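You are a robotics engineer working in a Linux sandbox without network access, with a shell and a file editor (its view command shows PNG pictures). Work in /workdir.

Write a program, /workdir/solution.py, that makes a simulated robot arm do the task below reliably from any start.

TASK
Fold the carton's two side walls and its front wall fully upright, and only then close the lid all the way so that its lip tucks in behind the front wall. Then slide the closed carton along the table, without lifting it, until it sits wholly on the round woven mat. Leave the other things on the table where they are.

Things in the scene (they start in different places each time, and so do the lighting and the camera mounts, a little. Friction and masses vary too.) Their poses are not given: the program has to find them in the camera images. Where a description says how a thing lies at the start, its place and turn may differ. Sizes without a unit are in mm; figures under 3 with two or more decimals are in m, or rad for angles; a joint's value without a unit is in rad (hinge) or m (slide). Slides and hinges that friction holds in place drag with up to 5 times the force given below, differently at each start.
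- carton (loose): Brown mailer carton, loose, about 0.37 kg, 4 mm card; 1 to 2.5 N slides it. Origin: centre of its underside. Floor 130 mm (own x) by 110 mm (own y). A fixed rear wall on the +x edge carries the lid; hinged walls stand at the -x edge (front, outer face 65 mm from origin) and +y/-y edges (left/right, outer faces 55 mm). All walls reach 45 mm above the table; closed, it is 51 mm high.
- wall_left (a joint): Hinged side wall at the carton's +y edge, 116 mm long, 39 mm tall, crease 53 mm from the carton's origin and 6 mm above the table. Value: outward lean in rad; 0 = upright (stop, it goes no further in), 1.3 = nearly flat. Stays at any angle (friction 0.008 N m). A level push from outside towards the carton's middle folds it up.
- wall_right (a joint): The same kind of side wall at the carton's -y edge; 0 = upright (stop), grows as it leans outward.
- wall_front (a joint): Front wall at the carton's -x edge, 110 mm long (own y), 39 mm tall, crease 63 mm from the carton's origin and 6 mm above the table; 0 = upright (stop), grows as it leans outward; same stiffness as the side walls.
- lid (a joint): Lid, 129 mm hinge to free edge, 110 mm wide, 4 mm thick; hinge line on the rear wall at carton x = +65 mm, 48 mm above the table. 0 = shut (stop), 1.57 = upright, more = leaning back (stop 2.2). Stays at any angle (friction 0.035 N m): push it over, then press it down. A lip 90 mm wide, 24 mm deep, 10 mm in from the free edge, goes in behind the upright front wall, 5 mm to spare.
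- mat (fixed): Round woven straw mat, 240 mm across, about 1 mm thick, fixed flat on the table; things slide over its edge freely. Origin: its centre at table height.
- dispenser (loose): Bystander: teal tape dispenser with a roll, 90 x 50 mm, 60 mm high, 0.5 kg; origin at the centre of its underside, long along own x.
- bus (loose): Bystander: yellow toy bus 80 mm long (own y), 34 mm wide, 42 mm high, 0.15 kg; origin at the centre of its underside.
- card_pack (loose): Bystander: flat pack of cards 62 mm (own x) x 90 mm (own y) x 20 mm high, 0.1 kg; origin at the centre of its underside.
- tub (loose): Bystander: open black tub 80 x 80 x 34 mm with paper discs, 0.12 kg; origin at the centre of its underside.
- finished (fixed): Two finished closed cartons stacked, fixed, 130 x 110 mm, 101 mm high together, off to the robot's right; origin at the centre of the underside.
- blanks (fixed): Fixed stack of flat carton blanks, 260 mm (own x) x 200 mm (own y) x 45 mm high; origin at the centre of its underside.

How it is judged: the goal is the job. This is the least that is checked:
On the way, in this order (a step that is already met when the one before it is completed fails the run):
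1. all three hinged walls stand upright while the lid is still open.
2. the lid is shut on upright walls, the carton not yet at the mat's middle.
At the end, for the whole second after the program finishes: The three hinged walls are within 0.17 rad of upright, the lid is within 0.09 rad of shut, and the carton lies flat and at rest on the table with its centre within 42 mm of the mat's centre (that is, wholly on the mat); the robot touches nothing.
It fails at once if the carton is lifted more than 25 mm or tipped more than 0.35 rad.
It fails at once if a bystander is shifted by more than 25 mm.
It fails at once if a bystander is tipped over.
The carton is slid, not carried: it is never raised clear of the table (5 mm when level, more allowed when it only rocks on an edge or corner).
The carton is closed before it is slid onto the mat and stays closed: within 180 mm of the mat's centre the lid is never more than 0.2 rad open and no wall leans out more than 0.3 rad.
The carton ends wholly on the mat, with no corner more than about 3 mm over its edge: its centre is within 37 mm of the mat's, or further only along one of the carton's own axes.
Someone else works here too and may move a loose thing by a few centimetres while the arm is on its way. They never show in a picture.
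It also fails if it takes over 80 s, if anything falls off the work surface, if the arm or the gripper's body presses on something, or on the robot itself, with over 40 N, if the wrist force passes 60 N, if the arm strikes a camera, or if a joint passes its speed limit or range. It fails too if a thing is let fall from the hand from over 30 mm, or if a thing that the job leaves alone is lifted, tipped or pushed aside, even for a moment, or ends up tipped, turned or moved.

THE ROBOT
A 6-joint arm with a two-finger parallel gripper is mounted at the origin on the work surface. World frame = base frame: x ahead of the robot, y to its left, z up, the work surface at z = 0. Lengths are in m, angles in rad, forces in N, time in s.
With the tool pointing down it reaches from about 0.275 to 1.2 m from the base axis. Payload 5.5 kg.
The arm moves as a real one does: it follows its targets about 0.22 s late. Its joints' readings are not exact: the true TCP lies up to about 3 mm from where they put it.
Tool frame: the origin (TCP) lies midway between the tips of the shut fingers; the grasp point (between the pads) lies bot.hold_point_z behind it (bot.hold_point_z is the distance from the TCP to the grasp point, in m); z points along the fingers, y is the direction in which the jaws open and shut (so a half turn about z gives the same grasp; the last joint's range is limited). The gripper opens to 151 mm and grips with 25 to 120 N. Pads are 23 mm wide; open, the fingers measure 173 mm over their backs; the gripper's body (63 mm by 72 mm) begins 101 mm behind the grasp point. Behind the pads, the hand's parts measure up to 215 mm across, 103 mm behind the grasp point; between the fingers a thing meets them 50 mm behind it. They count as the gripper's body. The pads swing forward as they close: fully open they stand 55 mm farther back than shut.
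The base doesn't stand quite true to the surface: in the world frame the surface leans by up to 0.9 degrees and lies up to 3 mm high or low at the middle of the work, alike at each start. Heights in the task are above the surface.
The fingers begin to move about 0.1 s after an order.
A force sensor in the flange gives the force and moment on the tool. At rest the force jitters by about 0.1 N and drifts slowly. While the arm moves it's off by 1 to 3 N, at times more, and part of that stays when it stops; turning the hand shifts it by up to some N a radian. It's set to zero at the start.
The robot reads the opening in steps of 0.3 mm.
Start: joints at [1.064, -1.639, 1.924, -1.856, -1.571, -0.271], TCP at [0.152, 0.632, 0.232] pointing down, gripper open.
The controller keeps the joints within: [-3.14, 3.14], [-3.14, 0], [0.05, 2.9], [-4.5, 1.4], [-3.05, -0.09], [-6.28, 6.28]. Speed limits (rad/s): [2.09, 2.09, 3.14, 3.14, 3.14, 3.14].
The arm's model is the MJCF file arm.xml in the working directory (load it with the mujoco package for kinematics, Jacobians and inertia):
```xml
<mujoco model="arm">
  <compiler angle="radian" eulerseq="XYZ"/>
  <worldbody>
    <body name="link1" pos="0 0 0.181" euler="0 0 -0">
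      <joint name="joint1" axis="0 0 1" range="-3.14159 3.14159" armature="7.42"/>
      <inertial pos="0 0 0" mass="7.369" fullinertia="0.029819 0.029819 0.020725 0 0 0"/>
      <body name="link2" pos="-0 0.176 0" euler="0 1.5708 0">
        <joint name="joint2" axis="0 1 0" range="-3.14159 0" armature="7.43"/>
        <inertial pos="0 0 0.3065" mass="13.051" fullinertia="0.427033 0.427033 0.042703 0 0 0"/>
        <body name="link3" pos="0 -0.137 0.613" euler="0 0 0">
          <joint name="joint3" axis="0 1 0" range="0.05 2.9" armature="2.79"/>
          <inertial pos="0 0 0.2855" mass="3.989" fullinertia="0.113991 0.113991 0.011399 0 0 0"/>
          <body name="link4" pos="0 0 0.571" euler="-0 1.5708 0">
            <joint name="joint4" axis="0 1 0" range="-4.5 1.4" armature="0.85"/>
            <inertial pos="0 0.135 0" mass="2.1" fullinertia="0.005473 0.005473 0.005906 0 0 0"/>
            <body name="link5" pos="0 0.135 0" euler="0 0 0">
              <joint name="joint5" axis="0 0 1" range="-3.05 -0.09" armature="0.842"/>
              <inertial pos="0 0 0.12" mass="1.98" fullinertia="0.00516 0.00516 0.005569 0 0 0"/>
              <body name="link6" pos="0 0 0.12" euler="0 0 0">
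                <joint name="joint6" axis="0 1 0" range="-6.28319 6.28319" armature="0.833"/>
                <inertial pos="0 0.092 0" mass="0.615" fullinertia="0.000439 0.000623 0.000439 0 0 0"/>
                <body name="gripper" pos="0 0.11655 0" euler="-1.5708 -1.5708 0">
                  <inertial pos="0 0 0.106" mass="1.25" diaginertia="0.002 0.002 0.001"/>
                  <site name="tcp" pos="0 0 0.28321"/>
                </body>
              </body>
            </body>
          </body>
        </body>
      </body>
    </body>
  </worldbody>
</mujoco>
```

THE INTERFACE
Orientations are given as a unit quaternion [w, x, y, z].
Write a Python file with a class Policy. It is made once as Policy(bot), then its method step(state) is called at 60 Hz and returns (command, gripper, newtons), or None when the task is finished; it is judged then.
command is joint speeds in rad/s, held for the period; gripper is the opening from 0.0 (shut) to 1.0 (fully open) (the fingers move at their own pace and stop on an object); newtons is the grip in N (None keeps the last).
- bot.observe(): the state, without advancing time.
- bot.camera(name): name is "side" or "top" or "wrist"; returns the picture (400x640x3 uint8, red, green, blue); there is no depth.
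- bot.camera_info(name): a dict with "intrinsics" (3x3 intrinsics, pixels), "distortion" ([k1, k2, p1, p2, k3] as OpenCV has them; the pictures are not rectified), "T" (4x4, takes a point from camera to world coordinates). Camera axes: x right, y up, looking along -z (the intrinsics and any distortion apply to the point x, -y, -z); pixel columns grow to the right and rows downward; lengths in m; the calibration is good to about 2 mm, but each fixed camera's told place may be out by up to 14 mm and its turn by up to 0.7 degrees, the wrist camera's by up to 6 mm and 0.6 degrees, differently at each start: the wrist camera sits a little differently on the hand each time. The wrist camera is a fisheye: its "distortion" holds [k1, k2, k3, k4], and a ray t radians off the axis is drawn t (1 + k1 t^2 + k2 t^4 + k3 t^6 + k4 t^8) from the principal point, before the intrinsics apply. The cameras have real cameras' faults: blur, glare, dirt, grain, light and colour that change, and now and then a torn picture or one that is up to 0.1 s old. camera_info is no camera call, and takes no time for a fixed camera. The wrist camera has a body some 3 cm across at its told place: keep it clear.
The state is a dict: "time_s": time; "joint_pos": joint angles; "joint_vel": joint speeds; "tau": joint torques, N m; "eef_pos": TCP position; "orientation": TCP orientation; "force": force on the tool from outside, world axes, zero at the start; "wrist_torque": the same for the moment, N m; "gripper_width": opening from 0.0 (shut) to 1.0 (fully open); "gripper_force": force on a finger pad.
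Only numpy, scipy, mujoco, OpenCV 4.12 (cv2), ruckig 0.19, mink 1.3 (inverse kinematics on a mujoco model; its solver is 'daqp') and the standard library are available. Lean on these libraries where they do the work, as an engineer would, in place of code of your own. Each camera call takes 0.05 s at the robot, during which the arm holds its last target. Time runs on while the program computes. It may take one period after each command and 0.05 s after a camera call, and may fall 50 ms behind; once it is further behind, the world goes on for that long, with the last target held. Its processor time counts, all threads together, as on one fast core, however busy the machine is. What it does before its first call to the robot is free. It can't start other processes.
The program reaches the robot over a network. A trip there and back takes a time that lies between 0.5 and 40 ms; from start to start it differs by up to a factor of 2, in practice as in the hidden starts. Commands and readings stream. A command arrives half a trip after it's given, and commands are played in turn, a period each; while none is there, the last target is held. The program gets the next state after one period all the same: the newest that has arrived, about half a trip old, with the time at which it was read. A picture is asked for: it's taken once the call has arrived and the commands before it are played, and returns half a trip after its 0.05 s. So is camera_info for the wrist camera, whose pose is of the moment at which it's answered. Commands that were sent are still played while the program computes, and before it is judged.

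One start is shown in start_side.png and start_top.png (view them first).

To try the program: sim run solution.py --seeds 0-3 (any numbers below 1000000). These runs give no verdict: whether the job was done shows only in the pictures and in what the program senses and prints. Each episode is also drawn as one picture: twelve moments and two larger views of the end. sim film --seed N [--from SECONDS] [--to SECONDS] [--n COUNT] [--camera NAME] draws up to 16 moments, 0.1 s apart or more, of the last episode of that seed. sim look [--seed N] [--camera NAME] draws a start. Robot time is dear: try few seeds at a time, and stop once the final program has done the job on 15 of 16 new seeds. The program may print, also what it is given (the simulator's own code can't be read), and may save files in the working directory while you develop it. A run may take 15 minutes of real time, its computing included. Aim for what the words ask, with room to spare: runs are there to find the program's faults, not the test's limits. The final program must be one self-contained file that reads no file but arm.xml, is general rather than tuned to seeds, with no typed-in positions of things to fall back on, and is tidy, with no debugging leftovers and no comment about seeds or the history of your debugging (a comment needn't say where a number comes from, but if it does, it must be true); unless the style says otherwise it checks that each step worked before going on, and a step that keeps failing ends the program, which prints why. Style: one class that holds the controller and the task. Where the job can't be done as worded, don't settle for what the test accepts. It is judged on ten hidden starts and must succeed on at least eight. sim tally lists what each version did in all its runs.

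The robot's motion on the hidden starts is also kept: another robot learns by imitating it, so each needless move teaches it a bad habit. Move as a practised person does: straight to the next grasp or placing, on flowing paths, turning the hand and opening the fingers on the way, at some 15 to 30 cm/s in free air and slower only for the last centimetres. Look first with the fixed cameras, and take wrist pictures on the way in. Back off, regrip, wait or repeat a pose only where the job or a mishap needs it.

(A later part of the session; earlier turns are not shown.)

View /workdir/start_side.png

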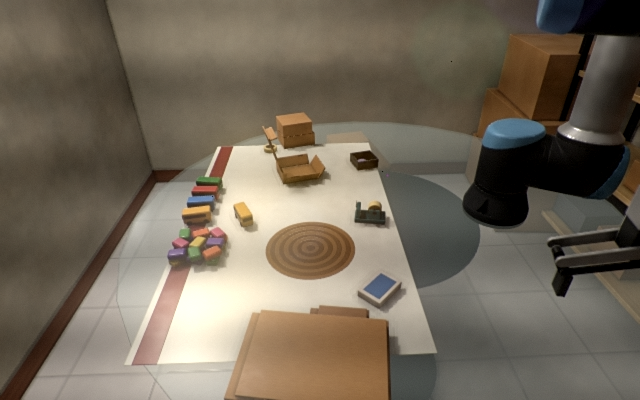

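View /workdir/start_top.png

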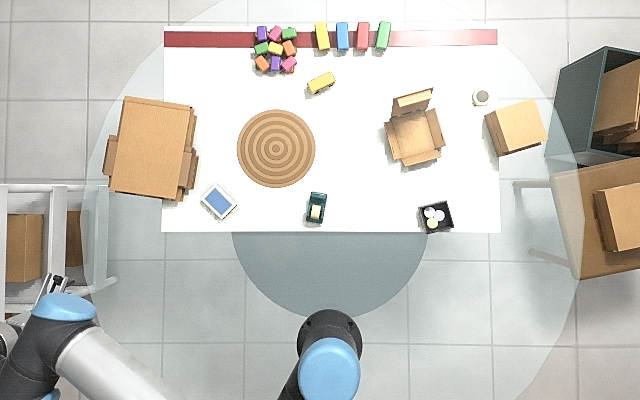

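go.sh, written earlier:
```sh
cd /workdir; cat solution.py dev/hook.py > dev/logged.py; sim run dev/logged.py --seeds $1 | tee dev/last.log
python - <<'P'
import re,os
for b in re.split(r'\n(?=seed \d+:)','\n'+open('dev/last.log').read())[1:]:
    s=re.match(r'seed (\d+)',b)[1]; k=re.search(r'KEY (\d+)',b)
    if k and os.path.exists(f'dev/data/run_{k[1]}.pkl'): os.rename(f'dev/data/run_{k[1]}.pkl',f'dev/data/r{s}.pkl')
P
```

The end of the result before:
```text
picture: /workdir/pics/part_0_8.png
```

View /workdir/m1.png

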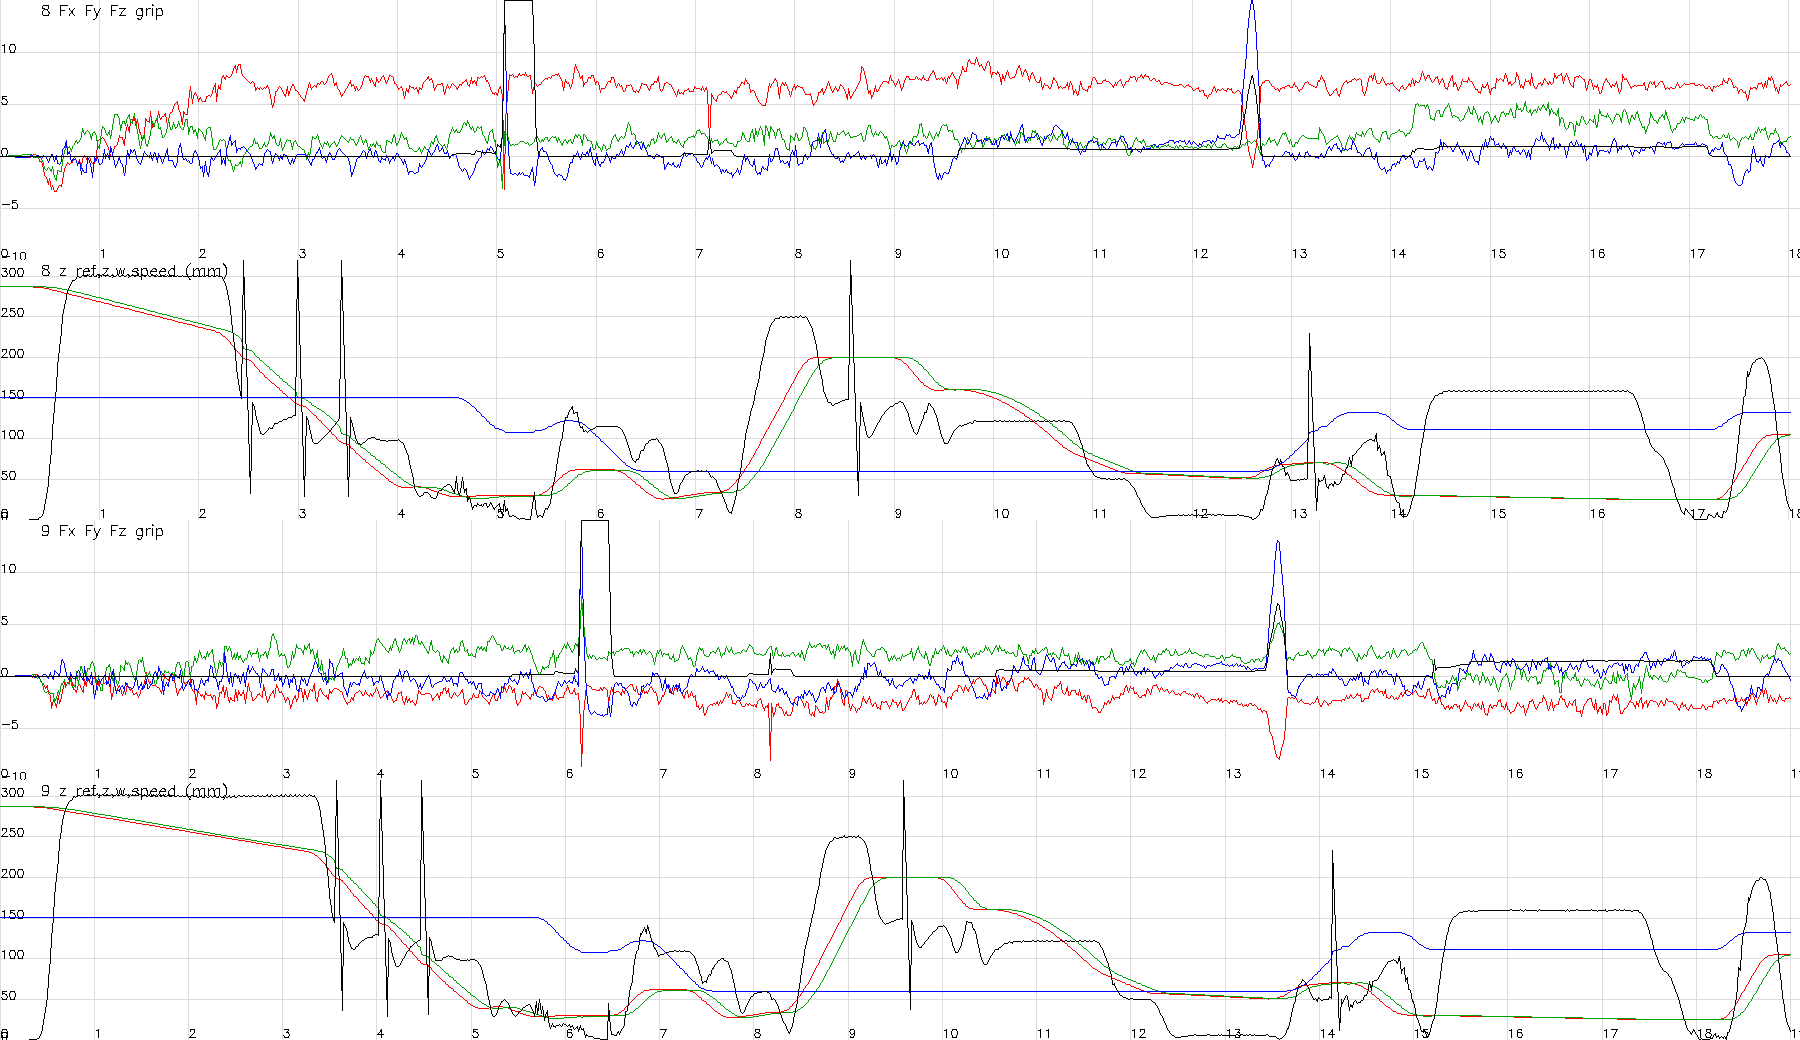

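```bash
cd /workdir; python -c "
import pickle,numpy as np
np.set_printoptions(precision=2,suppress=True,linewidth=170)
L=pickle.load(open('dev/data/r8.pkl','rb'))['log']
for a,b,k in((4.0,5.5,2),(6.8,7.5,2),(9.4,12.8,5)):
  for r in L[(L[:,0]>a)&(L[:,0]<b)][::k]: print(round(r[0],2),r[[1,3,6]]*1e3,r[[7,8,9,12]]*1e3,r[13:17])
  print()
"; bash dev/go.sh 13,15,21,28
```

View /workdir/pics/part_0_8.png

```text
4.01 [477.9   41.43 151.  ] [478.45 193.47  53.75 150.86] [5.92 2.77 0.1  0.  ]
4.04 [477.76  40.16 151.  ] [478.35 193.46  50.53 150.86] [ 5.92  3.74 -0.29  0.  ]
4.08 [477.56  39.72 151.  ] [478.22 193.48  47.47 150.86] [ 5.03  2.9  -0.31  0.  ]
4.11 [477.28  39.92 151.  ] [478.06 193.55  44.76 150.86] [ 5.66  2.39 -1.73  0.  ]
4.14 [476.97  40.42 151.  ] [477.85 193.74  42.58 150.86] [ 6.22  2.22 -1.45  0.  ]
4.18 [476.65  40.84 151.  ] [477.64 194.13  41.15 150.86] [ 6.12  1.96 -1.65  0.  ]
4.21 [476.39  40.89 151.  ] [477.39 194.77  40.32 150.86] [ 5.72  2.   -1.51  0.  ]
4.24 [476.21  40.45 151.  ] [477.13 195.66  40.07 150.86] [ 6.13  1.76 -1.11  0.  ]
4.28 [476.11  39.54 151.  ] [476.89 196.72  40.16 150.86] [ 6.79  2.58 -0.68  0.  ]
4.31 [476.06  38.29 151.  ] [476.67 197.8   40.28 150.86] [7.27 2.46 0.6  0.  ]
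4.34 [476.05  36.84 151.  ] [476.48 198.77  40.21 150.86] [ 6.87  3.08 -0.02  0.  ]
4.38 [476.05  35.33 151.  ] [476.32 199.52  39.79 150.86] [5.75 3.01 0.43 0.  ]
4.41 [476.05  33.83 150.99] [476.17 200.03  38.98 150.86] [6.34 3.1  1.12 0.  ]
4.44 [476.06  32.36 150.89] [476.04 200.34  37.83 150.86] [6.53 2.64 0.62 0.  ]
4.47 [476.07  31.03 150.45] [475.94 200.52  36.53 150.86] [5.5  2.51 0.28 0.  ]
4.51 [476.1   29.95 149.42] [475.86 200.61  35.11 150.86] [6.48 2.5  0.56 0.  ]
4.54 [476.15  29.2  147.58] [475.77 200.66  33.69 150.86] [5.97 4.03 0.09 0.  ]
4.58 [476.22  28.8  144.9 ] [475.67 200.68  32.51 150.86] [6.05 3.82 0.1  0.19]
4.61 [476.32  28.69 141.5 ] [475.58 200.7   30.99 150.21] [ 5.71  3.7  -0.39  0.2 ]
4.64 [476.43  28.78 137.64] [475.48 200.68  29.78 149.24] [ 5.99  4.12 -1.28  0.21]
4.68 [476.54  28.94 133.58] [475.38 200.57  28.36 147.29] [ 6.23  4.86 -1.23  0.21]
4.71 [476.66  29.13 129.48] [475.48 200.37  27.36 144.7 ] [ 5.92  4.92 -1.64  0.2 ]
4.74 [476.77  29.31 125.38] [475.69 200.02  26.71 141.45] [ 6.69  4.24 -1.9   0.19]
4.78 [476.88  29.49 121.39] [475.95 199.63  26.52 137.88] [ 6.52  3.92 -1.38  0.18]
4.81 [476.99  29.65 117.72] [476.24 199.16  26.28 133.67] [ 6.67  4.59 -0.62  0.43]
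4.84 [477.07  29.79 114.66] [476.51 198.68  26.59 129.77] [ 6.79  4.6  -0.01  0.38]
4.88 [477.13  29.89 112.39] [476.74 198.18  26.77 125.55] [7.07 3.62 0.17 0.34]
4.91 [477.17  29.96 110.97] [476.94 197.7   26.95 121.34] [6.72 2.92 0.75 0.31]
4.94 [477.19  29.99 110.27] [477.12 197.26  27.38 117.77] [5.79 3.8  0.9  0.29]
4.97 [477.2   30.   110.03] [477.27 196.9   27.7  114.52] [5.44 2.74 0.37 0.27]
5.01 [477.2  30.  110. ] [477.37 196.6   28.15 112.25] [ 5.88  0.25 -0.28  1.15]
5.04 [477.2  30.  110. ] [477.43 196.36  28.65 110.95] [ 6.51  1.3  -0.26  0.79]
5.08 [477.2  30.  110. ] [477.51 196.2   28.21 108.36] [-3.7   1.53 24.84 23.5 ]
5.11 [477.2  30.  110. ] [477.68 196.2   28.56 107.71] [ 5.11  3.3   2.12 32.65]
5.14 [477.2  30.  110. ] [477.59 196.19  28.59 107.39] [ 7.29  2.82 -1.64 34.28]
5.18 [477.2  30.  110. ] [477.43 196.18  28.62 107.39] [ 7.05  2.8  -1.71 34.3 ]
5.21 [477.2  30.  110. ] [477.33 196.18  28.64 107.39] [ 7.11  2.88 -1.91 34.3 ]
5.24 [477.2   30.   110.01] [477.28 196.18  28.66 107.39] [ 7.23  3.23 -1.76 34.3 ]
5.28 [477.2   30.   110.11] [477.23 196.19  28.67 107.39] [ 7.17  3.05 -1.84 34.29]
5.31 [477.2   30.   110.53] [477.19 196.2   28.67 107.39] [ 7.14  3.03 -1.85 34.29]
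5.34 [477.2   30.01 111.54] [477.18 196.2   28.68 107.39] [ 7.27  2.87 -1.72 34.3 ]
5.38 [477.13  30.12 113.22] [477.1  196.21  29.54 109.33] [ 6.24  2.98 -2.83  9.35]
5.41 [476.86  30.57 115.42] [477.05 196.22  29.74 109.98] [ 6.03  3.44 -0.53  0.63]
5.44 [476.2   31.65 117.72] [477.14 196.23  29.88 110.63] [6.39 2.91 0.67 0.  ]
5.48 [475.04  33.56 119.7 ] [477.22 196.24  29.99 111.6 ] [6.77 3.07 0.48 0.  ]

6.81 [409.04  27.92  60.  ] [401.93 177.97  26.4   60.02] [ 5.28  2.52 -1.09  0.  ]
6.84 [410.9   28.58  60.  ] [403.17 178.27  26.35  60.02] [ 5.49  2.75 -1.1   0.  ]
6.88 [412.75  29.23  60.  ] [404.7  178.62  26.64  60.02] [ 5.58  2.24 -0.06  0.24]
6.91 [414.6   29.89  60.  ] [406.4  179.02  27.12  60.02] [ 5.75  2.95 -0.09  0.23]
6.94 [416.46  30.55  60.  ] [408.2  179.44  27.71  60.02] [5.56 3.16 0.17 0.21]
6.98 [418.31  31.21  60.  ] [410.04 179.88  28.34  60.02] [5.52 3.4  0.12 0.18]
7.01 [420.15  31.86  60.  ] [411.89 180.32  28.97  60.02] [ 5.72  3.75 -0.2   0.13]
7.04 [421.9   32.48  60.  ] [413.74 180.76  29.62  60.02] [ 5.67  3.99 -0.68  0.13]
7.08 [423.44  33.02  60.  ] [415.59 181.21  30.27  60.02] [ 6.02  3.73 -0.97  0.13]
7.11 [424.65  33.45  60.  ] [417.44 181.66  30.92  60.02] [ 5.91  3.36 -0.14  0.14]
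7.14 [425.48  33.75  60.  ] [419.25 182.09  31.56  60.02] [1.29 1.57 0.15 1.83]
7.18 [425.95  33.91  60.  ] [420.87 182.49  32.11  60.02] [ 5.3   2.62 -0.21  0.34]
7.21 [426.13  34.02  60.  ] [422.38 182.87  32.64  60.02] [ 4.75  2.73 -0.84  0.57]
7.24 [426.1   34.31  60.  ] [423.66 183.17  33.09  60.02] [ 5.48  2.42 -1.1   0.54]
7.28 [425.86  35.12  60.  ] [424.63 183.4   33.46  60.02] [ 5.71  2.63 -1.32  0.53]
7.31 [425.37  36.76  60.  ] [425.26 183.56  33.7   60.02] [ 5.58  3.1  -1.34  0.53]
7.34 [424.59  39.37  60.  ] [425.54 183.64  33.89  60.02] [ 5.39  2.55 -1.69  0.54]
7.38 [423.54  42.91  60.  ] [425.55 183.66  34.25  60.02] [ 5.25  2.5  -2.07  0.38]
7.41 [422.4   47.21  60.  ] [425.4  183.6   35.11  60.02] [ 5.63  2.3  -1.45  0.  ]
7.44 [421.54  52.11  60.  ] [425.01 183.49  36.65  60.02] [ 6.05  2.94 -1.75  0.  ]
7.48 [421.34  57.55  60.  ] [424.31 183.34  38.98  60.02] [ 6.3   3.83 -0.54  0.  ]

9.41 [601.37 159.72  60.  ] [608.57 231.1  171.86  60.02] [ 7.31  3.58 -0.89  0.  ]
9.49 [591.88 159.95  60.  ] [605.43 230.35 163.25  60.02] [ 6.34  4.63 -1.63  0.  ]
9.57 [581.9  160.58  60.  ] [598.36 228.7  160.12  60.02] [ 7.09  4.1  -0.8   0.  ]
9.66 [572.   160.43  60.  ] [589.29 226.54 160.26  60.02] [7.15 2.95 0.59 0.69]
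9.74 [562.2  159.34  60.  ] [579.84 224.22 160.81  60.02] [8.22 3.81 1.1  0.68]
9.82 [552.54 157.34  60.  ] [570.13 221.9  160.51  60.02] [8.86 3.67 1.97 0.75]
9.91 [543.09 154.47  60.  ] [560.37 219.57 159.22  60.02] [7.68 3.1  1.64 0.74]
9.99 [533.94 150.73  60.  ] [550.77 217.29 157.02  60.02] [7.51 2.93 1.09 0.73]
10.07 [525.15 146.16  60.  ] [541.4  215.05 153.93  60.02] [6.32 3.3  1.98 0.72]
10.16 [516.79 140.8   60.  ] [532.33 212.89 149.98  60.02] [7.   3.15 1.36 0.72]
10.24 [508.93 134.69  60.  ] [523.64 210.82 145.21  60.02] [7.84 3.48 1.85 0.71]
10.32 [501.64 127.88  60.  ] [515.4  208.86 139.65  60.02] [7.76 3.35 1.33 0.71]
10.41 [494.98 120.42  60.  ] [507.68 207.02 133.35  60.02] [6.82 3.95 1.82 0.7 ]
10.49 [488.99 112.38  60.  ] [500.53 205.32 126.35  60.02] [5.87 3.09 1.06 0.69]
10.58 [483.73 103.82  60.  ] [494.02 203.77 118.73  60.02] [6.   2.88 1.99 0.69]
10.66 [479.25  94.86  60.  ] [488.21 202.39 110.53  60.02] [5.87 3.36 2.75 0.68]
10.74 [475.91  86.75  60.  ] [483.12 201.18 101.84  60.02] [6.7  2.21 2.27 0.67]
10.82 [474.    81.08  60.  ] [478.84 200.17  93.06  60.02] [6.   2.56 1.32 0.66]
10.91 [472.86  76.9   60.  ] [475.75 199.45  85.67  60.02] [6.06 2.23 0.46 0.65]
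10.99 [471.84  72.86  60.  ] [474.05 199.03  80.44  60.02] [6.9  3.18 1.58 0.64]
11.08 [471.02  68.77  60.  ] [472.87 198.73  76.16  60.02] [6.68 2.12 1.09 0.64]
11.16 [470.4   64.64  60.  ] [471.9  198.5   72.07  60.02] [6.58 3.27 0.63 0.64]
11.24 [469.84  60.61  60.  ] [471.12 198.31  67.96  60.02] [6.29 2.94 0.9  0.64]
11.32 [469.45  57.74  60.  ] [470.48 198.15  63.82  60.02] [6.53 2.52 1.32 0.64]
11.41 [469.32  56.82  60.  ] [469.94 198.04  60.12  60.02] [7.18 2.94 0.62 0.63]
11.49 [469.31  56.7   60.  ] [469.57 197.99  57.83  60.02] [7.35 2.94 0.47 0.63]
11.58 [469.31  56.4   60.  ] [469.48 197.97  57.07  60.02] [6.83 2.71 0.72 0.63]
11.66 [469.3   55.92  60.  ] [469.49 197.97  56.79  60.02] [6.84 2.53 0.94 0.64]
11.74 [469.3   55.42  60.  ] [469.48 197.97  56.4   60.02] [6.66 2.56 1.28 0.64]
11.82 [469.29  54.92  60.  ] [469.46 197.96  55.93  60.02] [6.37 2.29 1.2  0.64]
11.91 [469.29  54.43  60.  ] [469.43 197.96  55.42  60.02] [6.34 2.24 1.37 0.64]
11.99 [469.28  53.93  60.  ] [469.42 197.96  54.92  60.02] [6.15 2.43 1.14 0.65]
12.08 [469.27  53.43  60.  ] [469.4  197.95  54.41  60.02] [5.85 2.21 1.16 0.65]
12.16 [469.27  52.93  60.  ] [469.38 197.95  53.91  60.02] [5.17 2.33 1.48 0.65]
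12.24 [469.26  52.43  60.  ] [469.37 197.94  53.4   60.02] [5.77 2.29 1.5  0.66]
12.32 [469.25  51.93  60.  ] [469.35 197.94  52.89  60.02] [5.83 2.67 1.6  0.66]
12.41 [469.25  51.43  60.  ] [469.33 197.94  52.39  60.02] [5.78 1.96 1.81 0.7 ]
12.49 [469.24  50.93  60.  ] [469.32 197.94  51.89  60.02] [5.51 2.22 3.78 1.8 ]
12.58 [469.23  52.25  60.3 ] [469.4  197.96  51.56  60.02] [-0.19  1.4  13.7   6.71]
12.66 [469.23  55.59  62.53] [469.4  197.96  51.65  60.02] [1.81 1.64 9.09 4.43]
12.74 [469.62  61.96  67.66] [469.19 197.94  52.94  60.99] [ 6.83  2.77 -1.06  0.  ]

seed 13: ran (21.77 s, 0.12 s of it while the program computed)
  peaks (forces smoothed over 0.04 s; joint_speed as a share of its limit): {'wrist_N': 13.4, 'joint_speed': 0.46}; upsets: ['carton was moved 32 mm at 3.0 s']
  printed:
    KEY 041311 [ 0.495 -0.229 -0.129  0.667  0.398  0.571  1.614 -0.   ] [0.588 0.201] mount [  86.669   -3.087 -219.719] n 3
      3.70 fit z=0.210 [ 0.464 -0.263 -0.133  0.687  0.413  0.613  1.673 -0.002] 0.94
           mat [0.577 0.192] 0.24
      4.22 fit z=0.150 [ 0.465 -0.263 -0.131  0.701  0.413  0.629  1.679 -0.002] 0.92
      4.65 fit z=0.103 [ 0.465 -0.263 -0.136  0.702  0.412  0.626  1.679 -0.002] 0.91
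    4.65-6.52 fold_sides hand [ 28.76  107.711] F [-5.6 -1.3 -3.2] [ 1.6  5.6 15.9] g 34.6
    6.52-6.88 make_room_in_front hand [ 28.784 107.711] F [-1.5 -1.6 -0.3] [0.3 0.1 0.4] g 34.6
    6.88-9.23 fold_front hand [34.402 60.019] F [-1.9 -0.3 -0.6] [2.1 2.  3.9] g 34.6
      10.47 fit z=0.200 [ 0.472 -0.253 -0.136  0.019  0.031 -0.003  1.65  -0.007] 0.99
           mat [0.577 0.193] 0.37
    10.47-14.41 shut_lid hand [51.131 60.019] F [-0.2 -0.8 -1.2] [3.  1.5 4.3] g 2.1
      15.12 fit z=0.070 [ 0.471 -0.254 -0.138  0.019  0.032  0.004  0.001 -0.001] 1.0
           mat [0.573 0.19 ] 0.43
    14.41-20.48 slide_to_mat hand [104.724 132.043] F [-2.8 -7.  -8.8] [3.2 2.4 7.2] g 7.0
    end 20.48 [ 0.578  0.193  0.105 -0.232  0.     0.132] mat [0.577 0.193] max cpu [0.049 0.06  0.067 0.318]
seed 15: ran (19.62 s, 0.12 s of it while the program computed)
  peaks (forces smoothed over 0.04 s; joint_speed as a share of its limit): {'wrist_N': 12.26, 'joint_speed': 0.45}
  printed:
    KEY 689251 [ 0.488  0.086 -0.622  0.662  0.561  0.676  1.837 -0.   ] [ 0.554 -0.183] mount [  85.859    6.007 -218.475] n 3
      2.68 fit z=0.212 [ 0.492  0.075 -0.635  0.707  0.555  0.646  1.837 -0.004] 0.84
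      3.26 fit z=0.148 [ 0.492  0.076 -0.637  0.715  0.589  0.64   1.837 -0.004] 0.82
      3.69 fit z=0.104 [ 0.491  0.076 -0.635  0.725  0.557  0.635  1.837 -0.002] 0.91
    3.69-5.72 fold_sides hand [ 28.802 107.711] F [-3.4 -1.9 -3.1] [ 3.2  3.5 13.4] g 34.4
    5.72-8.07 fold_front hand [34.4   60.019] F [-2.5 -1.6 -0.5] [0.9 0.7 4.6] g 34.5
      9.32 fit z=0.200 [ 0.497  0.072 -0.644 -0.018 -0.02  -0.006  1.837  0.001] 0.87
           mat [ 0.557 -0.193] 0.39
    9.32-13.52 shut_lid hand [51.843 60.019] F [-1.7 -1.8 -1.9] [1.7 0.8 4.3] g 2.1
      14.23 fit z=0.070 [ 0.497  0.072 -0.637 -0.018 -0.02  -0.003  0.003 -0.003] 1.0
           mat [ 0.558 -0.19 ] 0.45
    13.52-18.32 slide_to_mat hand [104.714 132.043] F [-3.8 -2.6 -9.1] [3.4 3.3 6.7] g 6.4
    end 18.32 [ 0.557 -0.193  0.105 -0.077 -0.     0.132] mat [ 0.557 -0.193] max cpu [0.044 0.055 0.068 0.334]
seed 21: stopped at 10.75 s: the force at the wrist passed 60 N (10.75 s, 0.13 s of it while the program computed)
  peaks (forces smoothed over 0.04 s; joint_speed as a share of its limit): {'wrist_N': 62.46, 'joint_speed': 0.34}
  printed:
    KEY 536689 [ 0.614  0.139 -0.743  0.615  0.406  0.58   1.793 -0.   ] [ 0.572 -0.119] mount [  84.658   -0.323 -220.933] n 3
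      2.82 fit z=0.212 [ 0.603  0.125 -0.723  0.552  0.401  0.646  1.795  0.004] 0.82
      3.32 fit z=0.152 [ 0.602  0.125 -0.725  0.522  0.4    0.613  1.795  0.005] 0.78
      3.76 fit z=0.105 [ 0.601  0.124 -0.731  0.528  0.361  0.582  1.795  0.004] 0.92
    3.76-5.51 fold_sides hand [ 28.774 107.386] F [-7.7 -1.5 -2.4] [ 1.4  3.5 16.7] g 33.8
    5.51-6.26 make_room_in_front hand [ 28.77  107.386] F [-4.6 -0.4 -0.2] [0.2 2.9 5.1] g 34.0
    6.26-8.53 fold_front hand [34.37  60.019] F [-0.3 -1.9 -5.5] [3.9 1.2 0.2] g 33.9
      9.76 fit z=0.200 [ 0.633  0.095 -0.732  0.057  0.015 -0.105  1.795 -0.005] 0.93
           mat [ 0.561 -0.128] 0.72
seed 28: ran (20.86 s, 0.13 s of it while the program computed)
  peaks (forces smoothed over 0.04 s; joint_speed as a share of its limit): {'wrist_N': 13.28, 'joint_speed': 0.56}
  printed:
    KEY 388738 [ 0.489  0.29   0.027  0.614  0.394  0.697  1.934 -0.   ] [ 0.521 -0.163] mount [  83.809    2.491 -224.859] n 3
      2.23 fit z=0.212 [ 0.499  0.274  0.015  0.635  0.441  0.652  1.934 -0.005] 0.91
           mat [ 0.518 -0.177] 0.18
      2.77 fit z=0.150 [ 0.499  0.275  0.013  0.592  0.435  0.652  1.934 -0.001] 0.94
      3.22 fit z=0.106 [ 0.499  0.275  0.016  0.618  0.44   0.649  1.934 -0.001] 0.92
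    3.22-5.08 fold_sides hand [ 28.647 107.386] F [-11.   -3.8  -3.1] [ 0.5  2.2 23.8] g 34.3
    5.08-5.47 make_room_in_front hand [ 28.674 107.386] F [-3.5 -0.2 -0.4] [0.2 0.4 3.7] g 34.4
    5.47-7.80 fold_front hand [34.233 60.019] F [-2.4 -1.4 -1.1] [2.3 0.9 2.8] g 34.3
      9.05 fit z=0.200 [ 0.512  0.278  0.011 -0.028  0.066 -0.11   1.934 -0.005] 0.93
           mat [ 0.52  -0.177] 0.38
    9.05-13.45 shut_lid hand [51.77  60.019] F [-1.9 -2.  -1.8] [1.6 0.6 4.6] g 1.8
      14.18 fit z=0.070 [ 0.514  0.275  0.006 -0.028  0.054 -0.101  0.002 -0.001] 0.79
           mat [ 0.524 -0.177] 0.46
    13.45-19.55 slide_to_mat hand [104.626 132.043] F [-4.4 -1.6 -9.3] [3.8 4.5 8.4] g 6.9
    end 19.55 [ 0.52  -0.177  0.105  0.006 -0.001  0.132] mat [ 0.52  -0.177] max cpu [0.069 0.073 0.094 0.333]
seed 13 drawn, picture: /workdir/pics/film_30_13.png
seed 15 drawn, picture: /workdir/pics/film_30_15.png
seed 21 drawn, picture: /workdir/pics/film_30_21.png
seed 28 drawn, picture: /workdir/pics/film_30_28.png
4 run
```

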